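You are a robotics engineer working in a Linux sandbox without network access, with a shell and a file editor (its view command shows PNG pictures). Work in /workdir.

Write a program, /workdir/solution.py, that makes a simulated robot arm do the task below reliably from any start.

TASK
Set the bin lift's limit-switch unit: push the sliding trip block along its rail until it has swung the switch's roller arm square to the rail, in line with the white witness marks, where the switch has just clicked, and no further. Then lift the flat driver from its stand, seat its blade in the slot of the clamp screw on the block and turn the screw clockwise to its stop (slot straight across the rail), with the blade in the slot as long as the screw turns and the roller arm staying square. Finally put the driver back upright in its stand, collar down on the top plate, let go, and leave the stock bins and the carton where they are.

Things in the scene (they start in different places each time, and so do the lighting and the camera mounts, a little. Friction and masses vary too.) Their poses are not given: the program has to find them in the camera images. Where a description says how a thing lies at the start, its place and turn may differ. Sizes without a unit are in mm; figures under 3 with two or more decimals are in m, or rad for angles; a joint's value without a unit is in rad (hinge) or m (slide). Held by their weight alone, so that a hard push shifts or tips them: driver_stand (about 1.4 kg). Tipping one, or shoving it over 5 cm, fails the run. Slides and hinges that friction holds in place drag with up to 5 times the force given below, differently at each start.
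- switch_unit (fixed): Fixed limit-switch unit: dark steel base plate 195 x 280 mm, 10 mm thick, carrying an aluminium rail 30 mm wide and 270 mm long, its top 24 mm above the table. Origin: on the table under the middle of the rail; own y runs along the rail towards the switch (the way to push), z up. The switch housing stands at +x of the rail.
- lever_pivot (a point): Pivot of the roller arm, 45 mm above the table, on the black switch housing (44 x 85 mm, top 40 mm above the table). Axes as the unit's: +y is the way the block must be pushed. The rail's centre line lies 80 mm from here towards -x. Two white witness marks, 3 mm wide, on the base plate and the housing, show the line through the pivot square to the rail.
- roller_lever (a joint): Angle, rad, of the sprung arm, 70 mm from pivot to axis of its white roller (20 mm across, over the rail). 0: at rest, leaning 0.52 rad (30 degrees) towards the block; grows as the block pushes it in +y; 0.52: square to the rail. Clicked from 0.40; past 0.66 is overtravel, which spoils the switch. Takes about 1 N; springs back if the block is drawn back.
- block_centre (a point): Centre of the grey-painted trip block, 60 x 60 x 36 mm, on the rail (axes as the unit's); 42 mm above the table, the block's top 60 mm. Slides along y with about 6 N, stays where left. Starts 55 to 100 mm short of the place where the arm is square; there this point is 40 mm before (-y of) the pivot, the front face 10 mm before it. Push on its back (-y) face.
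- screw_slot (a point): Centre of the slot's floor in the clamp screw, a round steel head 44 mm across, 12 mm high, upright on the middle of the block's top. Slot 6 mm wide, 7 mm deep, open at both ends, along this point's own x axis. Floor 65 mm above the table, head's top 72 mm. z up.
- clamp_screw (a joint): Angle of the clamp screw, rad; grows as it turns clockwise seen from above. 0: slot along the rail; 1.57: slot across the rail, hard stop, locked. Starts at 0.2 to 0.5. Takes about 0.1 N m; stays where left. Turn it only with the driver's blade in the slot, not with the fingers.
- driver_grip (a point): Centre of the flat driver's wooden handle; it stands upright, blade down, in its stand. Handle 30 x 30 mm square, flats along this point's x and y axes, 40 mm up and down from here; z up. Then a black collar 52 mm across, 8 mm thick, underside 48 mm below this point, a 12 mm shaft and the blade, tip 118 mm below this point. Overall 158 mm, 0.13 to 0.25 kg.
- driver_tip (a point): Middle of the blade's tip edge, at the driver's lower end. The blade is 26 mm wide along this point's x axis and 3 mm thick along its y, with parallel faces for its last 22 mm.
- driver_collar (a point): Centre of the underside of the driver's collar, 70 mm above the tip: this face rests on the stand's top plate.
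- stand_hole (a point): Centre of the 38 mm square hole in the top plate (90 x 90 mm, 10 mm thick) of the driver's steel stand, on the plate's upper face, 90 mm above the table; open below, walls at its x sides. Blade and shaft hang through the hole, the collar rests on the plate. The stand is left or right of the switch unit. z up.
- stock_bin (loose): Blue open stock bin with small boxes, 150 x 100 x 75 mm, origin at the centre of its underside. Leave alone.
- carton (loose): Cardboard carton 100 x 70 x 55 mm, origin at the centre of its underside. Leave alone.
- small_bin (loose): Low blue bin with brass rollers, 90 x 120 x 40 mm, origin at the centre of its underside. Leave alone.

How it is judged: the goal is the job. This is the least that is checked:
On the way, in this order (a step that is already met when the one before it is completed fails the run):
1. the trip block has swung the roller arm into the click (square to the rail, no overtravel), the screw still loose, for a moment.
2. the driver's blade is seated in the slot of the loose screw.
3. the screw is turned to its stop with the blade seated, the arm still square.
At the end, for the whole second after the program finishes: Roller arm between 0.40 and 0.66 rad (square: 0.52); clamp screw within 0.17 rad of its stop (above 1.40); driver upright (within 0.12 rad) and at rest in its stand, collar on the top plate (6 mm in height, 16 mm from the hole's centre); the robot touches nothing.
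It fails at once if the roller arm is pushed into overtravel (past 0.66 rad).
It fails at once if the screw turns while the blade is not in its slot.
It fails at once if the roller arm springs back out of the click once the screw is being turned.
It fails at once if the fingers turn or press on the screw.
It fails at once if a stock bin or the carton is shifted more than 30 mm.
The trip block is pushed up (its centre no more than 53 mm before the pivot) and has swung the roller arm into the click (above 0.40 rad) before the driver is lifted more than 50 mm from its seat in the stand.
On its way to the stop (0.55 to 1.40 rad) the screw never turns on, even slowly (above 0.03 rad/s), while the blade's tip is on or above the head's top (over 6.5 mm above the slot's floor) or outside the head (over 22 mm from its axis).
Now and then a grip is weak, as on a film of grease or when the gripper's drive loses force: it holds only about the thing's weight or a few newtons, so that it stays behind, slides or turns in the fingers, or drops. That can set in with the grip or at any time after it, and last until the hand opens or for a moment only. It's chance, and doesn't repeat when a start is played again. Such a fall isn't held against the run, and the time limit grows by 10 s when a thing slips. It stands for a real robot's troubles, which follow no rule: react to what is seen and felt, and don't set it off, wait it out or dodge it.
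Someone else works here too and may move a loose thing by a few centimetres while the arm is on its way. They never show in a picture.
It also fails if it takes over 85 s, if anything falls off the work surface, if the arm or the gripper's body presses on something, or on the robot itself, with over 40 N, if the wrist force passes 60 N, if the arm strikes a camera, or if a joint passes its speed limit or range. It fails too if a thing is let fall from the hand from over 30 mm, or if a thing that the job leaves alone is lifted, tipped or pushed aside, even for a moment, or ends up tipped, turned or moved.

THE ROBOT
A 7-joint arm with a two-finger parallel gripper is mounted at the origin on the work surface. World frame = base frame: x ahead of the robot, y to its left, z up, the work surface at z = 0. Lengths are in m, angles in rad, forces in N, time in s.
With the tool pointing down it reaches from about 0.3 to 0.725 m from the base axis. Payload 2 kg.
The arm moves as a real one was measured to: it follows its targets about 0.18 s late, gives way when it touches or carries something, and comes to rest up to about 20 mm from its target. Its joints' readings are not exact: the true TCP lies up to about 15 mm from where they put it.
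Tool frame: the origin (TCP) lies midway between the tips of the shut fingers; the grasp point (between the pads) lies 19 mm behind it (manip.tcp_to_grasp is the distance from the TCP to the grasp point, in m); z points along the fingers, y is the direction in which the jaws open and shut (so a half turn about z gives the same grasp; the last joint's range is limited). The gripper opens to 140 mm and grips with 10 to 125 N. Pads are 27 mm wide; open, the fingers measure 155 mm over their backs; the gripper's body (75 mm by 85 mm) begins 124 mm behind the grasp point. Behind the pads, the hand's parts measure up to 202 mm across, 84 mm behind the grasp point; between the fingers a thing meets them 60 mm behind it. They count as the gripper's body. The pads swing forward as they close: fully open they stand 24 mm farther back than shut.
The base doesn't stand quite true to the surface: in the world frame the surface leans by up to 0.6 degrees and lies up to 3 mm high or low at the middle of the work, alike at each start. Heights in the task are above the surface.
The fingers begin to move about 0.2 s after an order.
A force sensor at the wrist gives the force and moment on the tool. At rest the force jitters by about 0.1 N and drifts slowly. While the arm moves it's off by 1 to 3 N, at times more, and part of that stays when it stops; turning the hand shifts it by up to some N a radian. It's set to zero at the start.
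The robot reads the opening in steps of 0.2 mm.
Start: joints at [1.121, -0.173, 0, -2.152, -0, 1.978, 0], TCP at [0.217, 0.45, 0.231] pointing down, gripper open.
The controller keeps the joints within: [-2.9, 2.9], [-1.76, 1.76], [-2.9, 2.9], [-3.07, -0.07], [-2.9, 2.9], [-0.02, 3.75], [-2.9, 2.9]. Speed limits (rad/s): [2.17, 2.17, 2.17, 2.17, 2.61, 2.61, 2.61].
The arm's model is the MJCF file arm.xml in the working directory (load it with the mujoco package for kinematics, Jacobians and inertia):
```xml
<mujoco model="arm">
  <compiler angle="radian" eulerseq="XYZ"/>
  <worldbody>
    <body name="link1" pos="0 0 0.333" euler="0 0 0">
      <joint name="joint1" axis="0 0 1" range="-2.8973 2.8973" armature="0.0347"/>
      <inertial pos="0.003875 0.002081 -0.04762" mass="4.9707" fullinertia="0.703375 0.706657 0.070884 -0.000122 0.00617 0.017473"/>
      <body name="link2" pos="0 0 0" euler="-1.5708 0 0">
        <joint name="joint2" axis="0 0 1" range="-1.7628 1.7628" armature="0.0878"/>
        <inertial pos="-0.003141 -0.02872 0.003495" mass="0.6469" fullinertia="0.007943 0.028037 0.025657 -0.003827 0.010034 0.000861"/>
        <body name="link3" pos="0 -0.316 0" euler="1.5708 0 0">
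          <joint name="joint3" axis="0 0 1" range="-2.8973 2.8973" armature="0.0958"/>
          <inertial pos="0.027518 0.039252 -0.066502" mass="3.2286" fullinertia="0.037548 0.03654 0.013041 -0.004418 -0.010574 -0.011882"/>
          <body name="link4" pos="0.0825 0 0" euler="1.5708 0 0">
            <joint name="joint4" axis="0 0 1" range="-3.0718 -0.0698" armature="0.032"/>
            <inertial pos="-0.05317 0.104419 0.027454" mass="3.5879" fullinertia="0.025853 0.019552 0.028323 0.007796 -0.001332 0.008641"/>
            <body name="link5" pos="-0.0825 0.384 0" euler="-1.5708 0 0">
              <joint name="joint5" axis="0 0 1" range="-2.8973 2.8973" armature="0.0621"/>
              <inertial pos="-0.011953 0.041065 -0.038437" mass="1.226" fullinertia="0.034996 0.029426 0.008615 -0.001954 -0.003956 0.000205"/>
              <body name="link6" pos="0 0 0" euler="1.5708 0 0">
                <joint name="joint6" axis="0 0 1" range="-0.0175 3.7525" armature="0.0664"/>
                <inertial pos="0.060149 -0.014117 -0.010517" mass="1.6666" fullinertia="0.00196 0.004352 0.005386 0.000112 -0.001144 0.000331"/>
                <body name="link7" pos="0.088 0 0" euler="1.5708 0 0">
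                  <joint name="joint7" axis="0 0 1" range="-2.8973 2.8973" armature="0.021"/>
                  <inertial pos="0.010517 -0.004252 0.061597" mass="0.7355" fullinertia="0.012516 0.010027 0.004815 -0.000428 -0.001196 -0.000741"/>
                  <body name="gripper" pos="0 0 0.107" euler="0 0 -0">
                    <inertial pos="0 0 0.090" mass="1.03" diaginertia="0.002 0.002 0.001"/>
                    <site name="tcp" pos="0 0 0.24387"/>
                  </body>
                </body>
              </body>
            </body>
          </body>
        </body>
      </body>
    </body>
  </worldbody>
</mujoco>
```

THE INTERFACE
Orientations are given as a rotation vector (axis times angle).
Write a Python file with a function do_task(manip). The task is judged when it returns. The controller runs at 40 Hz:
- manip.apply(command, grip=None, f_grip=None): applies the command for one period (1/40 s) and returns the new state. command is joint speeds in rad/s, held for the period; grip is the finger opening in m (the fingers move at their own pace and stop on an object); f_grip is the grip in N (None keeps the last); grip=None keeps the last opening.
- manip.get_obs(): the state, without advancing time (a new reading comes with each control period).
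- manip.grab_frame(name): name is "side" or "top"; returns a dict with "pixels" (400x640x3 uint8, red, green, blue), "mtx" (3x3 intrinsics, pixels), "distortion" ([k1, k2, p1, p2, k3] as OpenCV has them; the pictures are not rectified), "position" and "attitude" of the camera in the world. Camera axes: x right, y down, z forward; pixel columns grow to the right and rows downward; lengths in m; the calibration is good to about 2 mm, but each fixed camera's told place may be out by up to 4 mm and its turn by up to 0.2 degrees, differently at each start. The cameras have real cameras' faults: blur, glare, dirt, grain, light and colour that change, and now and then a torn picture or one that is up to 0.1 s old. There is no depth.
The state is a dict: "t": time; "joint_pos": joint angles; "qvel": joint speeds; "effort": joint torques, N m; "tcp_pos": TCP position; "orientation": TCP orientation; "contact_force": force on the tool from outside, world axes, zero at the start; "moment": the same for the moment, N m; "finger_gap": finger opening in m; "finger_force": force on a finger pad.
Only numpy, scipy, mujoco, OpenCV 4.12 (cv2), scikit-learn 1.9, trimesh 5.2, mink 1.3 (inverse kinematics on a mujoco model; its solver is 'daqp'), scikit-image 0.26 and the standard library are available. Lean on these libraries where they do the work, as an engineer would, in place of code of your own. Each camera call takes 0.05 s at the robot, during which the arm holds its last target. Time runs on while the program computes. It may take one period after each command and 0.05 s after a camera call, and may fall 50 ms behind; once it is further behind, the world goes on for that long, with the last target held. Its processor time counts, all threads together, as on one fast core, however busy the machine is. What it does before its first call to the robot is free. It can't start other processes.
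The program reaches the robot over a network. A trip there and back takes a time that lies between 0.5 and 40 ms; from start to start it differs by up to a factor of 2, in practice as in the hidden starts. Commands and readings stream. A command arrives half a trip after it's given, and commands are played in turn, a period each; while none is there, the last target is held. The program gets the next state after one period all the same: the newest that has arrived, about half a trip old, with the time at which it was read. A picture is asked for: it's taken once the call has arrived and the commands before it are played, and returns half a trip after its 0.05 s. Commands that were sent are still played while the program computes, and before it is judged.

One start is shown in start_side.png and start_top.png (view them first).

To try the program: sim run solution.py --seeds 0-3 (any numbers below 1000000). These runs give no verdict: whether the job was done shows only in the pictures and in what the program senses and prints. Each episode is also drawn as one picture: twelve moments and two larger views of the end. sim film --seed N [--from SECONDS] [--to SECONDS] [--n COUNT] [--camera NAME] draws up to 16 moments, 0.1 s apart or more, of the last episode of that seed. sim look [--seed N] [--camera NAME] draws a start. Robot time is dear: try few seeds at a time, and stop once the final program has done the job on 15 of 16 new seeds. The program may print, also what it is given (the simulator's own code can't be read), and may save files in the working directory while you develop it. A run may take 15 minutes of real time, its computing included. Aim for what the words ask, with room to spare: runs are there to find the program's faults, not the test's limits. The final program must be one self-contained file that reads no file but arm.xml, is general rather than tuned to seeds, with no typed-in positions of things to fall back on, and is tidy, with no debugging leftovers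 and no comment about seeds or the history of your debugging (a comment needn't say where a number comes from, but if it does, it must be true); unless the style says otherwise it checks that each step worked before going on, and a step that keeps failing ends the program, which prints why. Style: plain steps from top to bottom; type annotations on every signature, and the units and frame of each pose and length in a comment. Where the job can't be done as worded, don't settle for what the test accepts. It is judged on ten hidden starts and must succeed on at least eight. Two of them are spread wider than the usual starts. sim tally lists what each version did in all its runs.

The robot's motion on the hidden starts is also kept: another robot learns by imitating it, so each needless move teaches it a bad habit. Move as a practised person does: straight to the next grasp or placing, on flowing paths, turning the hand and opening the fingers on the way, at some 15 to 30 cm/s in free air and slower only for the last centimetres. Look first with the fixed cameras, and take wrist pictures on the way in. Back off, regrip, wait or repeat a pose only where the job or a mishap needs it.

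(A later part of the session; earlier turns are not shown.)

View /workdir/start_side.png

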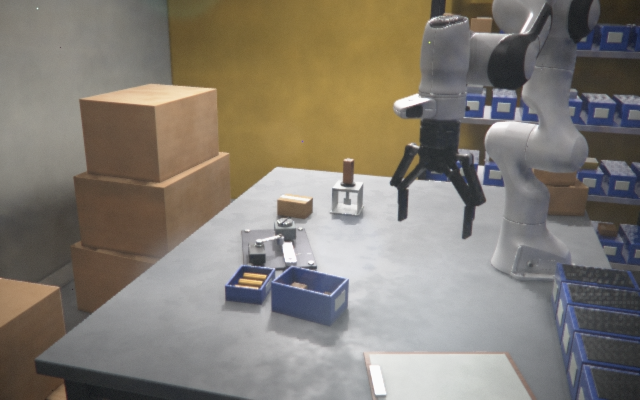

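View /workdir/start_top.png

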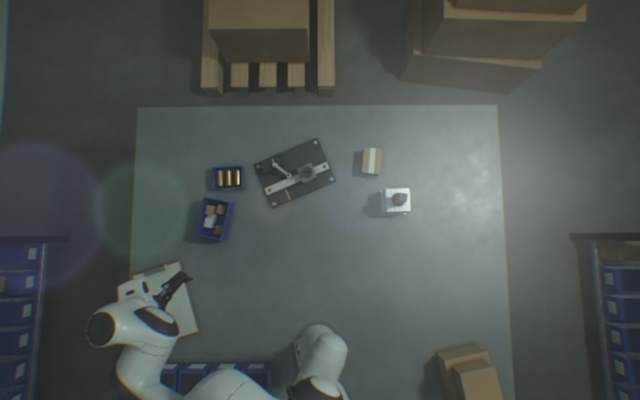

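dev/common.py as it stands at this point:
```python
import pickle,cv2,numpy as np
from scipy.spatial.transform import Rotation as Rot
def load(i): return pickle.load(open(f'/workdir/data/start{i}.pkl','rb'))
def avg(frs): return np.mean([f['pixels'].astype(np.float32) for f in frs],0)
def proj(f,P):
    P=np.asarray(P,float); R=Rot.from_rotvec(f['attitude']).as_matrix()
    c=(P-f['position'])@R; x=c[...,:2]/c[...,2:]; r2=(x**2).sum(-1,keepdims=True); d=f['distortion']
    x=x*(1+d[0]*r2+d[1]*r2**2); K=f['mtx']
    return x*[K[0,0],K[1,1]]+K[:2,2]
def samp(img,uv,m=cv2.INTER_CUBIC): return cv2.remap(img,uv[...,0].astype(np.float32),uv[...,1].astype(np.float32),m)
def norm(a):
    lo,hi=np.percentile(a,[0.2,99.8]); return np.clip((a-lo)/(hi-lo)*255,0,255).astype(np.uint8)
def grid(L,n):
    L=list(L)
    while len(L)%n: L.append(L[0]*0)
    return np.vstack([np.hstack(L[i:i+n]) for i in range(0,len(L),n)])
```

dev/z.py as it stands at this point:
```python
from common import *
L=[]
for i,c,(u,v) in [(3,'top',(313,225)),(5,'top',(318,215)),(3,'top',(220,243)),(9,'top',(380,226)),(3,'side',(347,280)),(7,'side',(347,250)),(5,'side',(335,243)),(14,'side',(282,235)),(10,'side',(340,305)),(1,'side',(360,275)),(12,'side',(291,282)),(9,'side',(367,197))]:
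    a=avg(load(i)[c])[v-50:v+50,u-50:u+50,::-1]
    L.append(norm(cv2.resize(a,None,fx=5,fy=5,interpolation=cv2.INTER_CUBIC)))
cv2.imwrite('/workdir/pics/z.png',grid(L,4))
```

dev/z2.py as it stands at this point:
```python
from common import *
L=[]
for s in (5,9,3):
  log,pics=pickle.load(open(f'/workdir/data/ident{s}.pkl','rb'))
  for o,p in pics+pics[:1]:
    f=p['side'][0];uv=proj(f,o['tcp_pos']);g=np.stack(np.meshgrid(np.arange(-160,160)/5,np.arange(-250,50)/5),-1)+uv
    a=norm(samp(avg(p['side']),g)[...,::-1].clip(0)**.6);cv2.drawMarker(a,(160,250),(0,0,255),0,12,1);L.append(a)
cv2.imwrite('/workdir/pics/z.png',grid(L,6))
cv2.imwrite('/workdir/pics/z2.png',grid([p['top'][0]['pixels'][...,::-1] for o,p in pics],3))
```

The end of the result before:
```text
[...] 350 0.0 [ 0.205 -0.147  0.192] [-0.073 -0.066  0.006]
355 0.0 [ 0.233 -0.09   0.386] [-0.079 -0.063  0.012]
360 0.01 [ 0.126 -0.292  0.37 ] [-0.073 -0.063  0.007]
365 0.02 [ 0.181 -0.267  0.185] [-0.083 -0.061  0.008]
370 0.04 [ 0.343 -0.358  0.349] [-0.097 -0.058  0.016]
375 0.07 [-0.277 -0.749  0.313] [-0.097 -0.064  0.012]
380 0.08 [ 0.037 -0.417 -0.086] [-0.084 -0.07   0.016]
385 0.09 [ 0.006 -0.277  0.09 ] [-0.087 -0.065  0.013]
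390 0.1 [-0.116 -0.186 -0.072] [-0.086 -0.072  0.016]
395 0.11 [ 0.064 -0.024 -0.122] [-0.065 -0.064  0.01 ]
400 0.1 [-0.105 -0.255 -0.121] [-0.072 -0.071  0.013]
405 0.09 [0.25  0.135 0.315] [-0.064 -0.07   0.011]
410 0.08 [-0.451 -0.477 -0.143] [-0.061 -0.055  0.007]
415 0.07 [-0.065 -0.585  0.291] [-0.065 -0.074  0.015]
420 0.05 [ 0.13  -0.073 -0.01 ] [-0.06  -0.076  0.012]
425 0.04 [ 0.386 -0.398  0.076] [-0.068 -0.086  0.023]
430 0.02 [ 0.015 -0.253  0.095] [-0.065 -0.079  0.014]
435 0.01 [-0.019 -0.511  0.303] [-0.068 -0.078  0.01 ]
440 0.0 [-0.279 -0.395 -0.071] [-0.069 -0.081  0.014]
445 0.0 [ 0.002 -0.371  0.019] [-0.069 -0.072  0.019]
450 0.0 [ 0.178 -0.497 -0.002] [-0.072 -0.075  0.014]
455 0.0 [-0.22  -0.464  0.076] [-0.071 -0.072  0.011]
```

```bash
cd /workdir; cat > dev/p0_head.py <<'E'
"""Set the limit-switch unit: push the trip block, lock its screw with the driver, put the driver back.

Units are m, rad, N and s throughout; picture coordinates are in pixels.

Frames (z is up in the first three):
  scene  the robot's base frame as the top camera shows it, with z = 0 on the table
  base   the robot's base frame as the joint readings give it; base = scene + an offset
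         of some millimetres, which is measured during the job
  own    a thing's own frame, as the task describes it
  tool   origin at the TCP, z along the fingers, jaws moving along y
A pose is (x, y, z, yaw) of an upright thing, or of the hand pointing down.
"""
from __future__ import annotations

import itertools
from collections import deque
from dataclasses import dataclass
from typing import Any, Callable, Sequence

import cv2
import mink
import mujoco
import numpy as np
from scipy.ndimage import gaussian_filter1d
from scipy.spatial.transform import Rotation

cv2.setNumThreads(1)

Array = np.ndarray
UP = np.array([0.0, 0.0, 1.0, 0.0])  # pose step of 1 m upwards


class StepFailed(Exception):
    """A step of the job did not work and cannot be put right."""


def turned(yaw: float) -> Array:
    """Rotation matrix for yaw (rad) about z."""
    c, s = np.cos(yaw), np.sin(yaw)
    return np.array([[c, -s, 0.0], [s, c, 0.0], [0.0, 0.0, 1.0]])


def placed(pose: Array, points: Array) -> Array:
    """Points (m) in a thing's own frame, in the frame in which its pose is given."""
    return points @ turned(pose[3]).T + pose[:3]


def moved(pose: Array, x: float = 0.0, y: float = 0.0, z: float = 0.0, yaw: float = 0.0) -> Array:
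    """The pose after a step (m, rad) along its own axes."""
    return np.append(placed(pose, np.array([x, y, z])), pose[3] + yaw)


def nearest(angle: float, to: float, period: float = np.pi) -> float:
    """The angle (rad) plus the whole number of periods that brings it nearest to another."""
    return angle + period * round((to - angle) / period)


E
cat > dev/p1_vision.py <<'E'
# ---------------------------------------------------------------- shapes

# Colour changes (red, green, blue) expected on leaving a solid across its outline.
DARK = (0.58, 0.58, 0.58)
WOOD = (-1.5, 0.5, 1.0)


@dataclass
class Solid:
    """An upright convex prism; m, own frame of the thing it belongs to."""
    corners: Array  # (n, 2), anticlockwise
    bottom: float
    top: float
    cue: tuple[float, float, float] | None = None


def box(x: tuple[float, float], y: tuple[float, float], z: tuple[float, float],
        cue: tuple[float, float, float] | None = None) -> Solid:
    """A box over the given ranges (m, own frame)."""
    return Solid(np.array([(x[0], y[0]), (x[1], y[0]), (x[1], y[1]), (x[0], y[1])]), *z, cue)


def square(side: float, z: tuple[float, float], cue: tuple[float, float, float] | None = None) -> Solid:
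    """A square prism about the own z axis (m)."""
    return box((-side / 2, side / 2), (-side / 2, side / 2), z, cue)


def cylinder(across: float, z: tuple[float, float], cue: tuple[float, float, float] | None = None) -> Solid:
    """A cylinder about the own z axis (m)."""
    angles = np.linspace(0, 2 * np.pi, 20, endpoint=False)
    return Solid(across / 2 * np.c_[np.cos(angles), np.sin(angles)], *z, cue)


UNIT = [box((-0.070, 0.125), (-0.140, 0.140), (0.0, 0.010), DARK),
        box((-0.015, 0.015), (-0.135, 0.135), (0.010, 0.024))]
BLOCK = [square(0.060, (0.024, 0.060)), cylinder(0.044, (0.060, 0.072))]
STAND = [square(0.090, (0.080, 0.090)), square(0.100, (0.0, 0.006)),
         box((-0.045, -0.039), (-0.045, 0.045), (0.006, 0.080)),
         box((0.039, 0.045), (-0.045, 0.045), (0.006, 0.080))]
DRIVER = [square(0.0285, (0.078, 0.158), WOOD), cylinder(0.052, (0.070, 0.078), DARK),
          cylinder(0.012, (0.024, 0.070)), box((-0.013, 0.013), (-0.0015, 0.0015), (0.0, 0.024))]


def fingers(gap: float) -> list[Solid]:
    """The finger ends at an opening (m), in the own frame of the hand's pose (origin at the TCP, z up)."""
    back = 0.0999 - np.sqrt(0.1 ** 2 - (gap / 2 - 0.0048) ** 2)
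    return [box((-0.0135, 0.0135), (y - 0.0036, y + 0.0036), (back, back + 0.065), DARK)
            for y in (-gap / 2 - 0.0036, gap / 2 + 0.0036)]


# ---------------------------------------------------------------- seeing

class Picture:
    def __init__(self, frames: list[dict], shift: Array, arm: Array) -> None:
        frame = frames[0]
        self.pixels = np.mean([f["pixels"] for f in frames], axis=0, dtype=np.float32)
        self.pixels /= self.pixels[::8, ::8].mean()
        self.slopes = [cv2.Sobel(self.pixels, -1, *d, scale=1 / 8) for d in ((1, 0), (0, 1))]
        self.eye = np.asarray(frame["position"])  # m, scene
        self.axes = Rotation.from_rotvec(frame["attitude"]).as_matrix()
        self.focal = np.diag(frame["mtx"])[:2]
        self.centre = frame["mtx"][:2, 2] + shift
        self.radial = np.append(np.asarray(frame["distortion"])[[4, 1, 0]], 1.0)
        self.arm = arm

    def project(self, points: Array) -> Array:
        seen = (points - self.eye) @ self.axes
        flat = seen[..., :2] / seen[..., 2:]
        return flat * np.polyval(self.radial, (flat ** 2).sum(-1, keepdims=True)) * self.focal + self.centre

    def colours(self, points: Array) -> Array:
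        return cv2.remap(self.pixels, self.project(points).astype(np.float32), None, cv2.INTER_LINEAR)

    def behind_arm(self, points: Array) -> Array:
        rays = points - self.eye
        balls = self.arm[:, :3] - self.eye
        share = np.clip(rays @ balls.T / (rays ** 2).sum(1, keepdims=True), 0, 1)
        return (np.linalg.norm(share[..., None] * rays[:, None] - balls, axis=2) < self.arm[:, 3]).any(1)


def side_normals(solid: Solid) -> Array:
    sides = np.roll(solid.corners, -1, axis=0) - solid.corners
    return np.c_[sides[:, 1], -sides[:, 0]] / np.linalg.norm(sides, axis=1, keepdims=True)


def hidden(points: Array, eye: Array, shape: list[Solid], pose: Array) -> Array:
    points, eye = ((p - pose[:3]) @ turned(pose[3]) for p in (points, eye))
    result = np.zeros(len(points), bool)
    for solid in shape:
        flat = side_normals(solid)
        normals = np.vstack([np.c_[flat, np.zeros(len(flat))], (0, 0, 1), (0, 0, -1)])
        levels = np.append((flat * solid.corners).sum(1), (solid.top, -solid.bottom)) - 1e-4
        rate = (eye - points) @ normals.T + 1e-12
        crossing = (levels - points @ normals.T) / rate
        result |= np.where(rate < 0, crossing, 0).max(1).clip(0) < np.where(rate > 0, crossing, 1).min(1)
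    return result


class Outline:
    SAMPLES = np.array([0.17, 0.5, 0.83])[:, None]

    def __init__(self, picture: Picture, shape: list[Solid], pose: Array,
                 others: Sequence[tuple[list[Solid], Array]] = ()) -> None:
        eye = (picture.eye - pose[:3]) @ turned(pose[3])
        edges, cues = [], []
        for solid in shape:
            facing = (side_normals(solid) * (eye[:2] - solid.corners)).sum(1) > 0
            before = np.roll(facing, 1)
            low, high = (np.c_[solid.corners, np.full(len(facing), z)] for z in (solid.bottom, solid.top))
            rim = np.c_[high, np.roll(high, -1, axis=0)]
            outer = np.vstack([rim[~facing], np.c_[low, np.roll(low, -1, axis=0)][facing],
                               np.c_[low, high][before & ~facing], np.c_[high, low][facing & ~before]])
            inner = np.vstack([rim[facing], np.c_[low, high][facing & before & (len(facing) == 4)]])
            inner = inner[:0] if solid.cue == DARK else inner
            edges += [outer, inner]
            cues += [solid.cue or (0, 0, 0)] * len(outer) + [(0, 0, 0)] * len(inner)
        start, end = (placed(pose, p) for p in np.hsplit(np.vstack(edges), 2))
        along = picture.project(end) - picture.project(start)
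        length = np.linalg.norm(along, axis=1) + 1e-9
        pieces = np.ceil(length / 7).astype(int)
        edge = np.repeat(np.arange(len(pieces)), pieces)
        rank = np.arange(len(edge)) - (np.cumsum(pieces) - pieces)[edge]
        points = start[edge] + ((rank + self.SAMPLES) / pieces[edge])[..., None] * (end - start)[edge]
        seen = ~picture.behind_arm(points[1])
        for other in [(shape, pose), *others]:
            seen &= ~hidden(points[1], picture.eye, *other)
        edge, points = edge[seen], points[:, seen]
        self.picture = picture
        self.weights = (length / pieces)[edge]
        self.normals = (np.c_[-along[:, 1], along[:, 0]] / length[:, None])[edge].astype(np.float32)
        self.cues = np.array(cues, np.float32)[edge]
        self.pixels = picture.project(points)
        ways = [*np.eye(3), np.cross((0, 0, 1), points - pose[:3])]
        self.jacobian = np.array([picture.project(points + 1e-4 * way) - self.pixels for way in ways]) / 1e-4

    def support(self, steps: Array, fine: bool = True) -> Array:
        if not len(self.weights):
            return np.zeros(len(steps))
        pixels = (self.pixels + np.tensordot(steps, self.jacobian, 1)).astype(np.float32).reshape(len(steps), -1, 2)
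        method = cv2.INTER_LANCZOS4 if fine else cv2.INTER_LINEAR
        change = sum(cv2.remap(slope, pixels, None, method).reshape(len(steps), 3, -1, 3).mean(1) * self.normals[:, [i]]
                     for i, slope in enumerate(self.picture.slopes))
        strength = np.where(self.cues.any(1), np.einsum("spc,pc->sp", change, self.cues).clip(0),
                            np.sqrt(np.einsum("spc,spc->sp", change, change)))
        return np.log1p(strength / 0.06) @ self.weights


def fit(pictures: Sequence[Picture], shape: list[Solid], pose: Array, ways: Array, reach: int = 1,
        others: Sequence[tuple[list[Solid], Array]] = ()) -> tuple[Array, float]:
    if reach > 1:
        steps = np.array(list(itertools.product(range(-reach, reach + 1), repeat=len(ways)))) @ ways
        pose = pose + steps[np.argmax(sum(Outline(p, shape, pose, others).support(steps, False) for p in pictures))]
    outlines = [Outline(p, shape, pose, others) for p in pictures]
    around = np.array(list(itertools.product((0, -1, 1), repeat=len(ways)))) @ ways
    best = np.zeros(4)
    for scale in (1, 0.6, 0.35, 0.2, 0.1, 0.05):
        support = sum(o.support(best + scale * around) for o in outlines)
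        best = best + scale * around[np.argmax(support)]
    return pose + best, support.max() / max(sum(o.weights.sum() for o in outlines), 20.0)


SLIDE = np.diag([0.003, 0.003, 0.0, 0.0])[:2]


def table_grid(height: float, pitch: float) -> Array:
    x, y = np.meshgrid(np.arange(0.12, 0.94, pitch), np.arange(-0.66, 0.66, pitch), indexing="ij")
    return np.dstack([x, y, np.full(x.shape, height)])


def find_unit(top: Picture) -> Array:
    pitch, half = 0.008, 22
    grid = table_grid(0.015, pitch / 2)
    plan = cv2.blur(np.log(top.colours(grid).mean(2) + 0.1), (3, 3))[::2, ::2]
    around = np.dstack(np.mgrid[-half:half + 1, -half:half + 1]) * pitch
    best, pose = 0.0, np.zeros(4)
    for yaw in np.arange(-np.pi, np.pi, 0.1):
        x, y = np.moveaxis(around @ turned(yaw)[:2, :2], 2, 0)
        plate = np.clip(np.minimum(0.0975 - abs(x - 0.0275), 0.140 - abs(y)) / pitch + 0.5, 0, 1)
        rail = np.clip(np.minimum(0.015 - abs(x), 0.135 - abs(y)) / pitch + 0.5, 0, 1)
        match = cv2.matchTemplate(plan, (1.3 * rail - plate).astype(np.float32), cv2.TM_CCOEFF_NORMED)
        _, value, _, (j, i) = cv2.minMaxLoc(match)
        if value > best:
            best, pose = value, np.array([*grid[2 * (i + half), 2 * (j + half), :2], 0.0, yaw])
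    if best < 0.4:
        raise StepFailed("the switch unit is not to be seen")
    return fit([top], UNIT, pose, np.vstack([SLIDE, (0, 0, 0, 0.025)]), 3)[0]


def find_block(pictures: Sequence[Picture], unit: Array) -> Array:
    return fit(pictures, BLOCK, moved(unit, y=-0.035), np.array([moved(unit, y=0.002) - unit]), 36)[0]


def find_slot(top: Picture, block: Array) -> float:
    angles = np.arange(-0.2, 1.9, 0.01)
    heading = block[3] + np.pi / 2 - angles
    along = np.c_[np.cos(heading), np.sin(heading), 0 * heading][:, None, None]
    across = np.cross((0, 0, 1), along)
    points = (block[:3] + (0, 0, 0.070) + along * np.linspace(-0.019, 0.019, 15)
              [:, None] + across * np.linspace(-0.008, 0.008, 17)[:, None, None])
    shade = cv2.remap(top.pixels, top.project(points).astype(np.float32).reshape(len(angles), -1, 2), None,
                      cv2.INTER_LANCZOS4).mean(2).reshape(points.shape[:3])
    shade = np.log(shade.clip(0) + 0.1).mean(2)
    groove = (shade[:, :5] + shade[:, 12:]) / 2 - shade[:, 6:11]
    return angles[np.argmax(gaussian_filter1d(groove.max(1), 3))], groove.max()


def woodiness(colours: Array) -> Array:
    return (colours[..., 0] - colours[..., 2]) / (colours.sum(-1) + 0.3)


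def driver_candidates(top: Picture) -> list[Array]:
    pitch = 0.004
    grid = table_grid(0.095, pitch)
    plan = np.log(top.colours(grid).mean(2) + 0.1)
    radius = np.hypot(*np.mgrid[-11:12, -11:12]) * pitch
    collar, plate = (abs(radius - 0.021) < 0.003), (abs(radius - 0.035) < 0.006)
    ring = cv2.filter2D(plan, -1, plate / plate.sum() - collar / collar.sum())
    wood = woodiness(top.colours(table_grid(0.155, pitch)))
    wood -= np.median(wood)
    handle, beside = radius < 0.016, abs(radius - 0.038) < 0.005
    spot = cv2.filter2D(wood, -1, handle / handle.sum()) - cv2.filter2D(abs(wood), -1, beside / beside.sum())
    score = ring.clip(0) * spot.clip(0)
    out = []
    for _ in range(3):
        _, value, _, (j, i) = cv2.minMaxLoc(score)
        out.append((np.array([*grid[i, j, :2], 0.020, 0.0]), value))
        cv2.circle(score, (j, i), 10, 0, -1)
    return out
E
cat > dev/tv.py <<'E'
from common import *
import time
exec(open('/workdir/dev/p0_head.py').read()+open('/workdir/dev/p1_vision.py').read())
np.set_printoptions(precision=4,suppress=True,linewidth=190)
def show(p,things,c,half=30,k=6):
    uv=p.project(c);g=np.stack(np.meshgrid(*[np.arange(-half*k,half*k)/k]*2),-1)+uv
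    a=norm(samp(p.pixels,g)[...,::-1].clip(0)**.7).copy()
    for sh,po in things:
        o=Outline(p,sh,po,things)
        for q in o.pixels.reshape(-1,2): 
            x,y=np.round((q-uv+half)*k).astype(int);cv2.rectangle(a,(x,y),(x+1,y+1),(0,255,0))
    return a
if __name__=='__main__':
  L=[];L2=[];no=np.zeros((0,4))
  for s in range(16):
    d=load(s);t0=time.process_time();top=Picture(d['top'][:2],0,no);side=Picture(d['side'][:2],0,no)
    u=find_unit(top);t1=time.process_time();b=find_block([top],u);c=driver_candidates(top);t2=time.process_time()
    print(s,u,((b-u)[:3]@turned(u[3]))[1].round(4),np.array([find_slot(Picture([f],0,no),b)[0] for f in d['top']]),np.array(find_slot(top,b)),np.array([x[1] for x in c]),c[0][0][:2],round(t1-t0,2),round(t2-t1,2))
    dr=fit([top],DRIVER,c[0][0],SLIDE,2,[(STAND,c[0][0]-.02*UP)])[0]
    st=max((fit([top],STAND,np.r_[dr[:2],0,y],np.vstack([SLIDE,(0,0,0,.07)]),2,[(DRIVER,dr)]) for y in(-.6,-.3,0,.3,.6)),key=lambda r:r[1])[0]
    W=np.array([np.r_[side.axes[:2,0],0,0],UP])*.002
    u2,q1=fit([side],UNIT,u,W,8,[(BLOCK,b),(STAND,st),(DRIVER,dr)]);b2,q2=fit([side],BLOCK,b+u2-u,W,1,[(STAND,st),(DRIVER,dr)]);s2,q3=fit([side],STAND,st+u2-u,W,4,[(DRIVER,dr+u2-u)]);d2,q4=fit([side],DRIVER,dr+u2-u,W,4,[(STAND,s2)])
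    print('    side',*[((x-y)@W.T/.002*1e3).round(1) for x,y in((u2,u),(b2,b),(s2,st),(d2,dr))],np.round([q1,q2,q3,q4],2),'stand yaw',st[3].round(2),((dr-st)[:2]*1e3).round(1))
    ys=np.arange(-1.5,1.6,.1)
    rt=[fit([top],DRIVER,np.r_[dr[:3],y],SLIDE*.3,1,[(STAND,st)]) for y in ys];rs=[fit([side],DRIVER,np.r_[d2[:3],y],W*.5,1,[(STAND,s2)]) for y in ys]
    dr=max(rt,key=lambda r:r[1])[0];d2=max(rs,key=lambda r:r[1])[0];print('    driver yaw top',round(nearest(dr[3],0,np.pi/2),2),'side',d2[3].round(2))
    L+=[show(top,[(UNIT,u),(BLOCK,b)],b[:3],27),show(side,[(UNIT,u2),(BLOCK,b2)],b[:3]+[0,0,.03],27)]
    L2+=[show(top,[(STAND,st),(DRIVER,dr)],st[:3]+[0,0,.09],20,8),show(side,[(STAND,s2),(DRIVER,d2)],st[:3]+[0,0,.09],40,4)]
  cv2.imwrite('/workdir/pics/z.png',grid(L,6));cv2.imwrite('/workdir/pics/z2.png',grid(L2,6))
E
OMP_NUM_THREADS=1 python dev/tv.py
```

View /workdir/pics/z.png

View /workdir/pics/z2.png

```text
0 [0.5401 0.0674 0.     0.1734] -0.062 [0.53 0.53 0.53 0.53 0.53 0.53] [0.53   0.2997] [0.0559 0.0151 0.0089] [0.676 0.28 ] 0.05 0.03
    side [ 5.6 -5. ] [ 5.8 -7.7] [ -6.8 -17.2] [ 5.6 -4.9] [1.88 1.29 0.98 0.19] stand yaw 0.21 [-12.9  -8. ]
    driver yaw top 0.6 side -1.3
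1 [0.5538 0.1393 0.     0.1134] -0.046 [0.37 0.38 0.37 0.37 0.38 0.38] [0.37   0.3947] [0.0234 0.0205 0.0102] [0.368 0.364] 0.04 0.03
    side [-0.3  0.4] [-0.4 -1.2] [-4.2 -1.4] [-0.7 -1.8] [1.51 1.11 1.15 1.09] stand yaw -0.02 [3.5 0.3]
    driver yaw top 0.0 side -0.4
2 [ 0.5513 -0.0339  0.     -0.3078] -0.0375 [0.35 0.36 0.37 0.35] [0.35   0.5347] [0.1044 0.0513 0.0324] [0.64  0.312] 0.04 0.02
    side [-3.5 -2.6] [-2.2 -2.8] [-6.1 -9. ] [-16.   -1.1] [1.78 1.58 0.86 0.41] stand yaw 0.37 [  5.9 -12.7]
    driver yaw top -0.3 side 0.2
3 [ 0.4267  0.015   0.     -0.0366] -0.0527 [0.36 0.36 0.36 0.35] [0.36   0.4103] [0.0556 0.0472 0.0102] [0.676 0.26 ] 0.03 0.02
    side [0.3 3.3] [0.2 1.3] [ 5.5 -6.2] [3.9 8.8] [1.64 1.56 0.91 0.24] stand yaw 0.09 [-12.1 -11.9]
    driver yaw top 0.37 side -0.3
4 [ 0.5055  0.0975  0.     -0.1153] -0.0563 [0.36 0.36 0.36 0.37] [0.36   0.3904] [0.0501 0.0348 0.0177] [0.516 0.456] 0.03 0.02
    side [-5.4 -6. ] [-5.8 -7.6] [-8.6 -5.4] [-4.6 -9.1] [1.88 1.51 1.03 1.32] stand yaw -0.21 [3.4 2.7]
    driver yaw top 0.3 side 0.1
5 [ 0.4818 -0.0277  0.      0.0147] -0.0403 [0.28 0.28 0.28 0.28] [0.28   0.3504] [0.0265 0.0142 0.0068] [ 0.316 -0.348] 0.03 0.02
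    side [-2.1 -0.7] [-1.2  0.6] [-4.7 -4.7] [-0.4 -0.7] [2.16 1.33 1.   0.88] stand yaw -0.27 [4.  3.6]
    driver yaw top -0.37 side -0.3
6 [ 0.5215 -0.0135  0.      0.3084] -0.0549 [0.23 0.25 0.24 0.24] [0.24   0.5499] [0.0566 0.0422 0.019 ] [ 0.448 -0.364] 0.03 0.02
    side [-2.1  1.3] [-1.3  3.4] [-2.2  2.3] [1.  1.1] [2.25 1.32 1.42 1.14] stand yaw -0.1 [1.6 3.5]
    driver yaw top -0.47 side -0.4
7 [ 0.5872 -0.0437  0.     -0.4128] -0.0559 [0.35 0.35 0.35 0.35] [0.35   0.4234] [0.0525 0.0189 0.0148] [0.416 0.228] 0.03 0.02
    side [-4.5  1.2] [-5.3 -0.3] [-3.6 -3.3] [-5.2 -3. ] [1.88 1.62 1.48 1.23] stand yaw 0.18 [-1.8  1. ]
    driver yaw top -0.1 side 0.6
8 [ 0.5691  0.1213  0.     -0.0178] -0.0718 [0.34 0.34 0.34 0.34] [0.34  0.482] [0.0778 0.0384 0.0235] [0.74  0.284] 0.03 0.02
    side [3.3 1.1] [2.4 0.7] [-2.  -9.7] [-5.3  5.1] [1.62 1.49 0.67 0.17] stand yaw -0.02 [-10.7 -12.9]
    driver yaw top -0.5 side 0.5
9 [ 0.5938  0.0626  0.     -0.0303] -0.038 [0.45 0.43 0.45 0.44] [0.44   0.3978] [0.058  0.0378 0.0128] [0.664 0.316] 0.03 0.02
    side [-0.8 -9.7] [ -0.2 -11.3] [ -8.5 -20.4] [  1.1 -10.9] [1.78 1.29 0.79 0.47] stand yaw 0.52 [-12.9 -12.9]
    driver yaw top -0.27 side 0.2
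10 [ 0.5143 -0.0912  0.     -0.6953] -0.0656 [0.29 0.29 0.29 0.29] [0.29   0.4964] [0.0389 0.0356 0.0165] [0.632 0.264] 0.03 0.02
    side [-0.6 -6. ] [-2.7 -6. ] [-11.3 -18. ] [ 0.3 -2.3] [1.54 1.22 0.54 0.09] stand yaw 0.09 [-12.9  -6.6]
    driver yaw top -0.2 side -1.3
11 [ 0.479  -0.0838  0.     -0.3541] -0.0534 [0.27 0.27 0.27 0.27] [0.27   0.1429] [0.0111 0.0042 0.0034] [ 0.38  -0.436] 0.03 0.02
    side [-8.6  0.3] [-11.   -0.8] [-13.9  -0.8] [-10.6   1.5] [1.76 1.43 1.19 0.98] stand yaw -0.23 [ 0.6 -1.8]
    driver yaw top -0.07 side -1.4
12 [ 0.6183 -0.0569  0.     -0.2891] -0.0386 [0.41 0.41 0.41 0.41] [0.42   0.5462] [0.0829 0.0706 0.0194] [0.664 0.308] 0.03 0.02
    side [-7.2  0.3] [-7.   2.7] [-10.8  -9.5] [ 2.7 -3.7] [2.08 2.11 0.88 0.33] stand yaw -0.21 [-12.9  -4.8]
    driver yaw top -0.5 side -1.4
13 [ 0.5735 -0.0856  0.     -0.1553] -0.0352 [0.19 0.19 0.21 0.2 ] [0.19  0.287] [0.0219 0.006  0.0055] [0.66  0.288] 0.03 0.02
    side [3.9 0. ] [ 3.2 -2.9] [-8.7 -8.1] [-8. -5.] [1.84 1.47 1.18 0.58] stand yaw 0.26 [-10.3  -7.4]
    driver yaw top 0.67 side 0.3
14 [ 0.6512 -0.0332  0.      0.4047] -0.0943 [0.25 0.25 0.25 0.25] [0.25   0.3851] [0.0496 0.0353 0.0125] [0.624 0.304] 0.03 0.02
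    side [-5.3  8.1] [-3.1  3.5] [-16.7   2. ] [-4.5  6.8] [1.88 1.45 0.96 0.65] stand yaw 0.3 [-11.  -10.4]
    driver yaw top 0.57 side -1.0
15 [ 0.4938 -0.0381  0.     -0.8203] -0.0442 [0.31 0.3  0.3  0.3 ] [0.3    0.5467] [0.0437 0.0284 0.0185] [0.636 0.276] 0.03 0.02
    side [ 3.8 -1.8] [ 3.3 -1.8] [-5.3 -9.5] [-0.3 -2. ] [2.04 1.8  1.25 0.38] stand yaw 0.11 [-12.9 -12.9]
    driver yaw top 0.4 side 0.1
```

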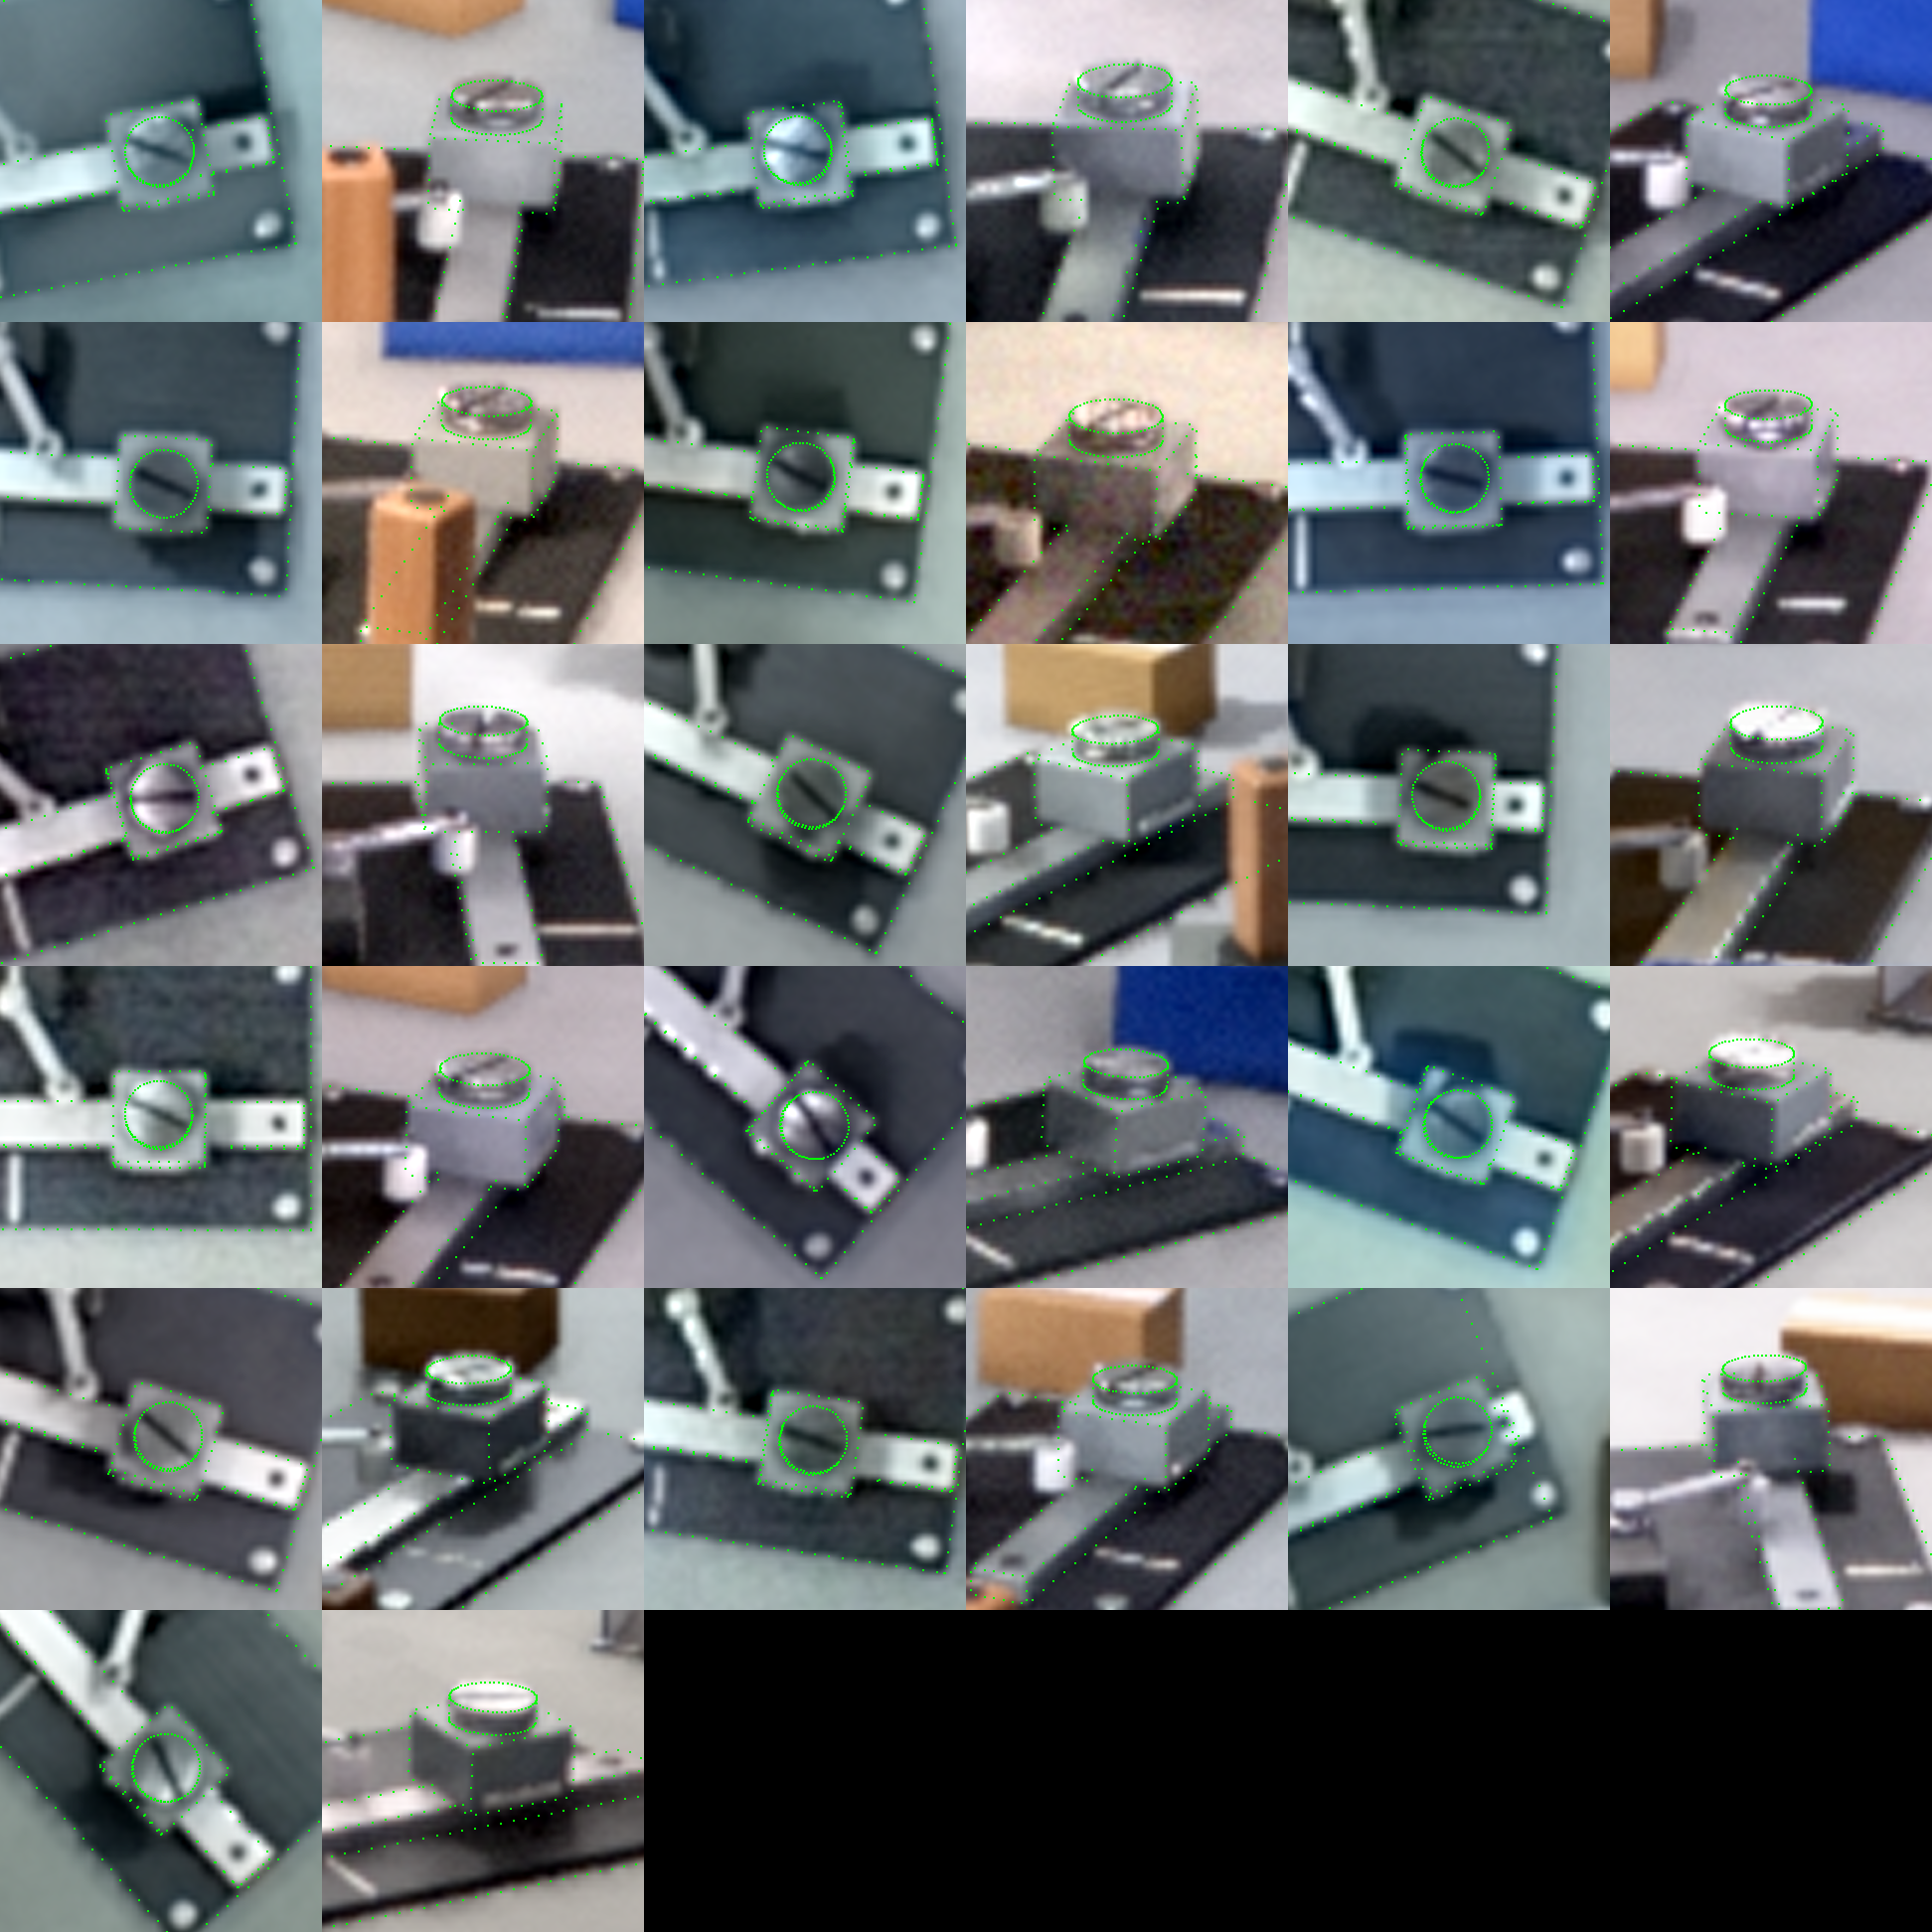

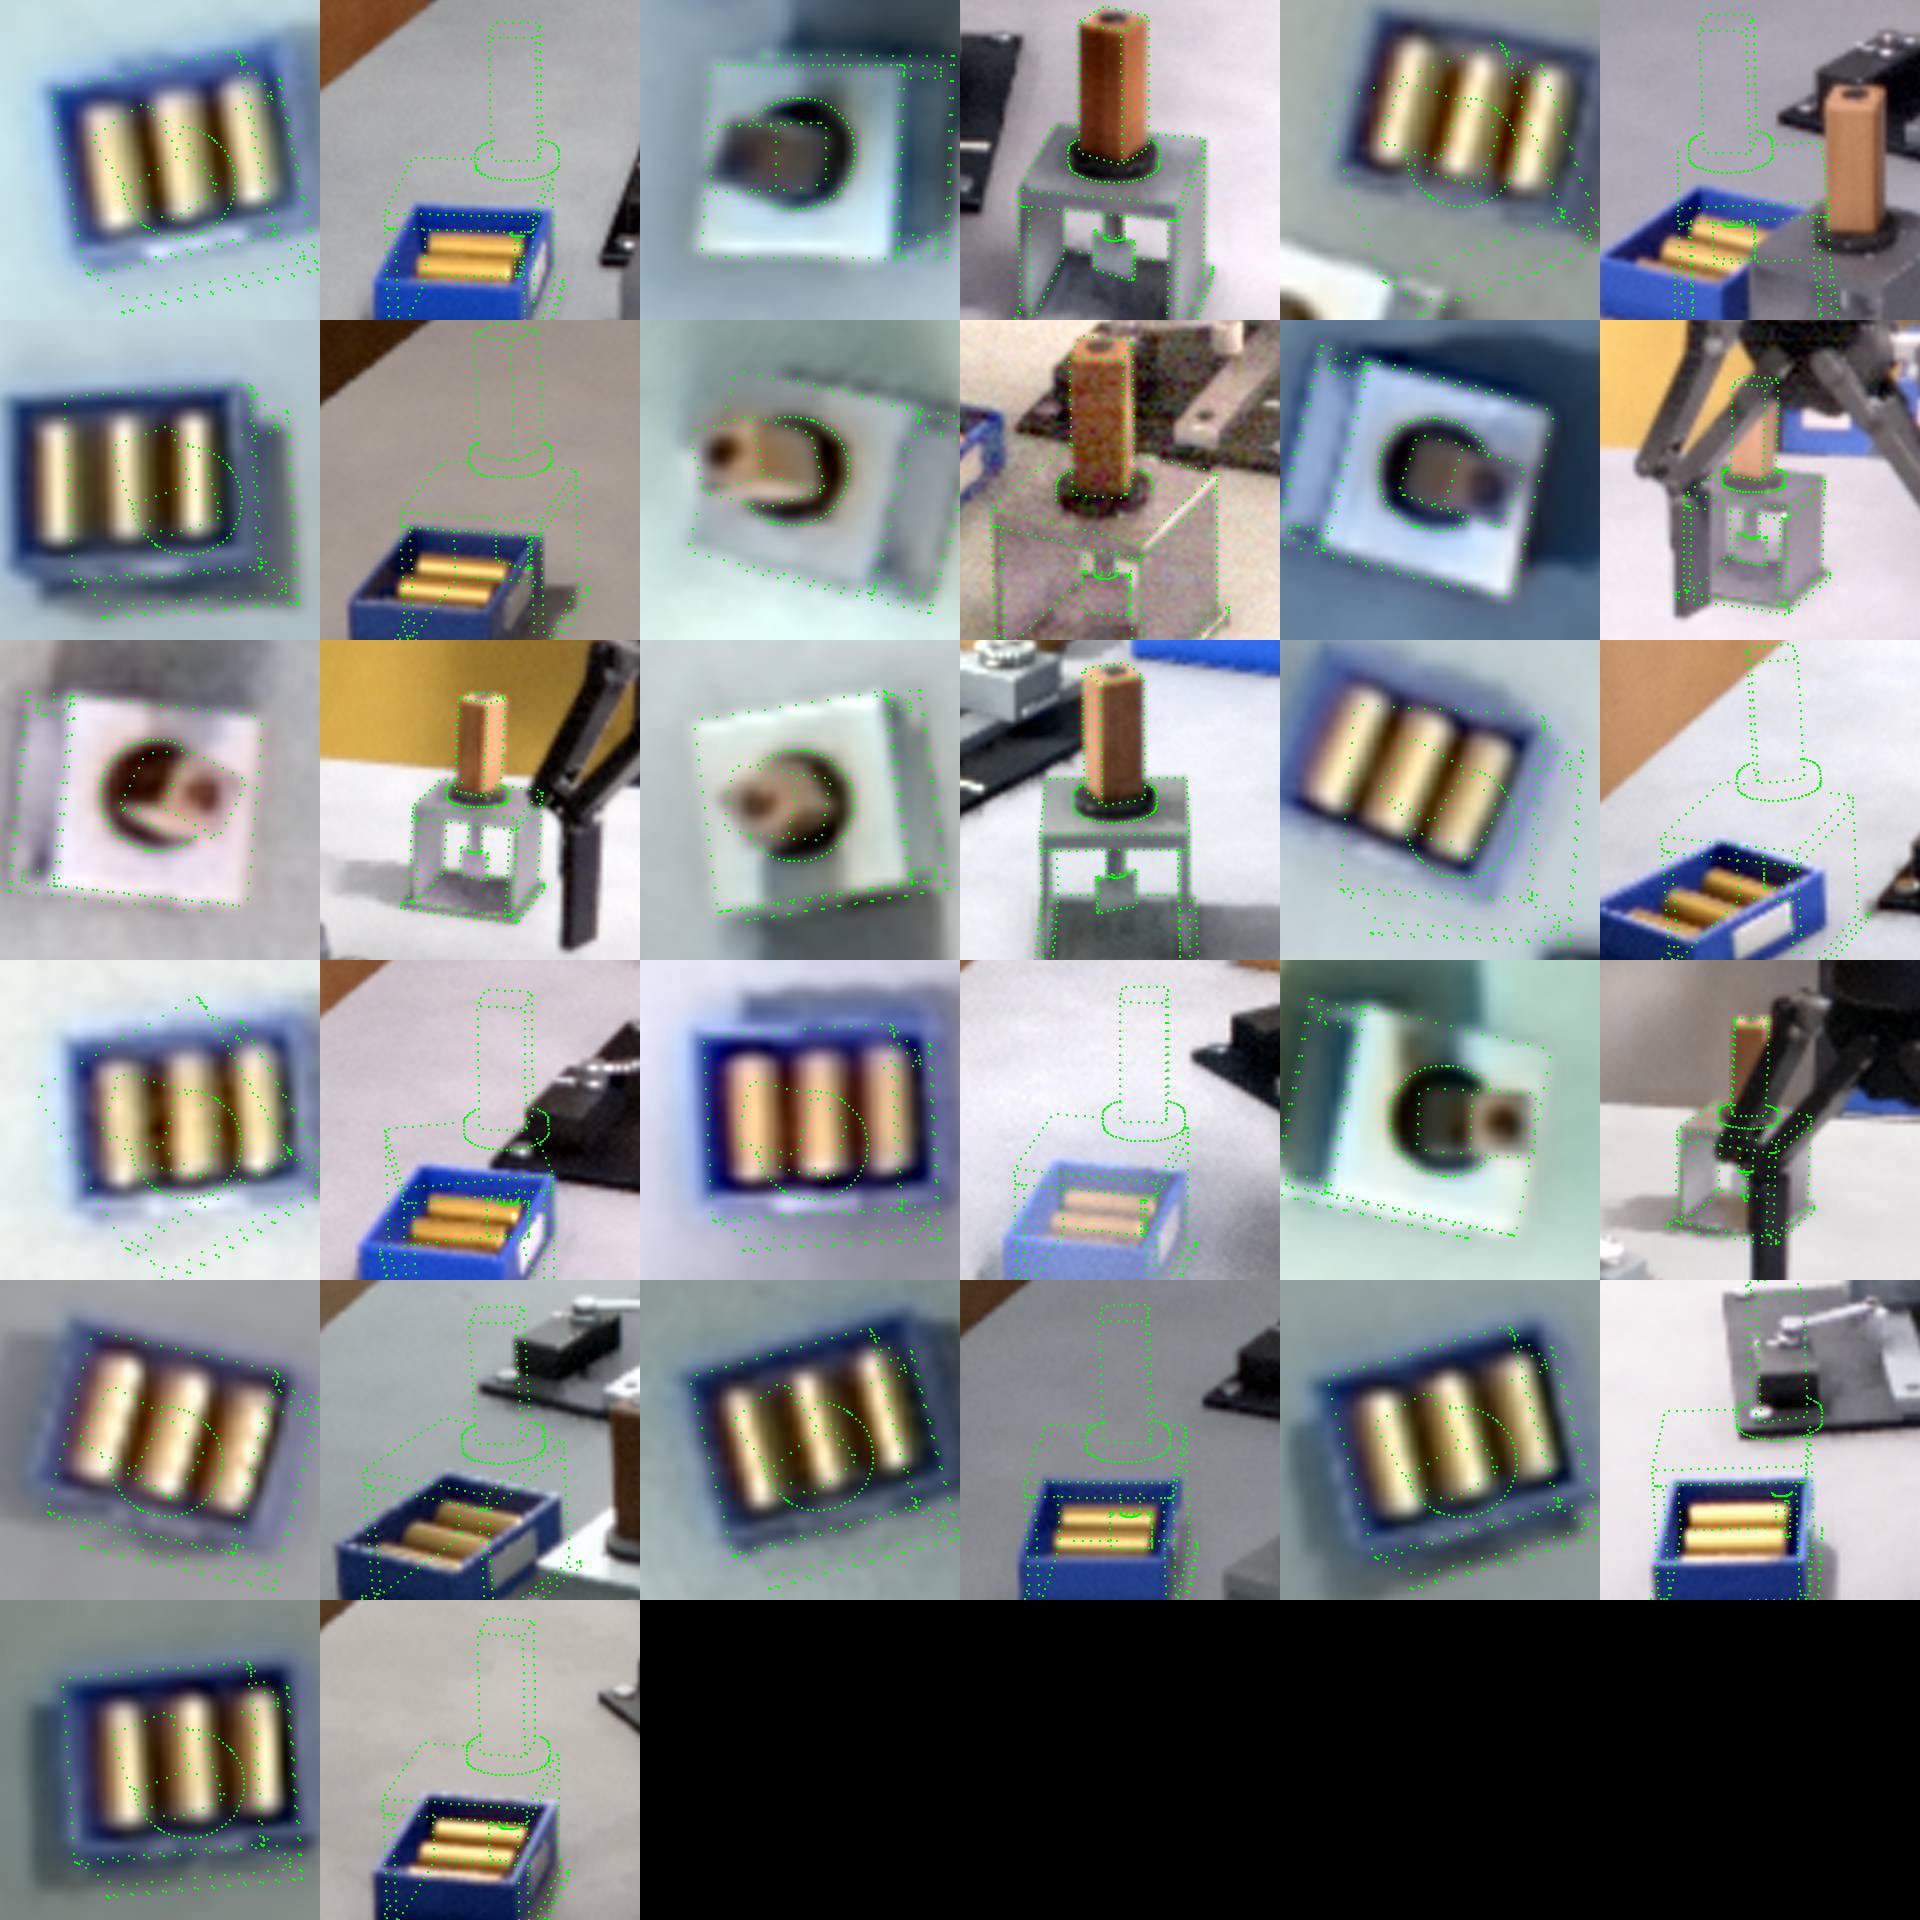

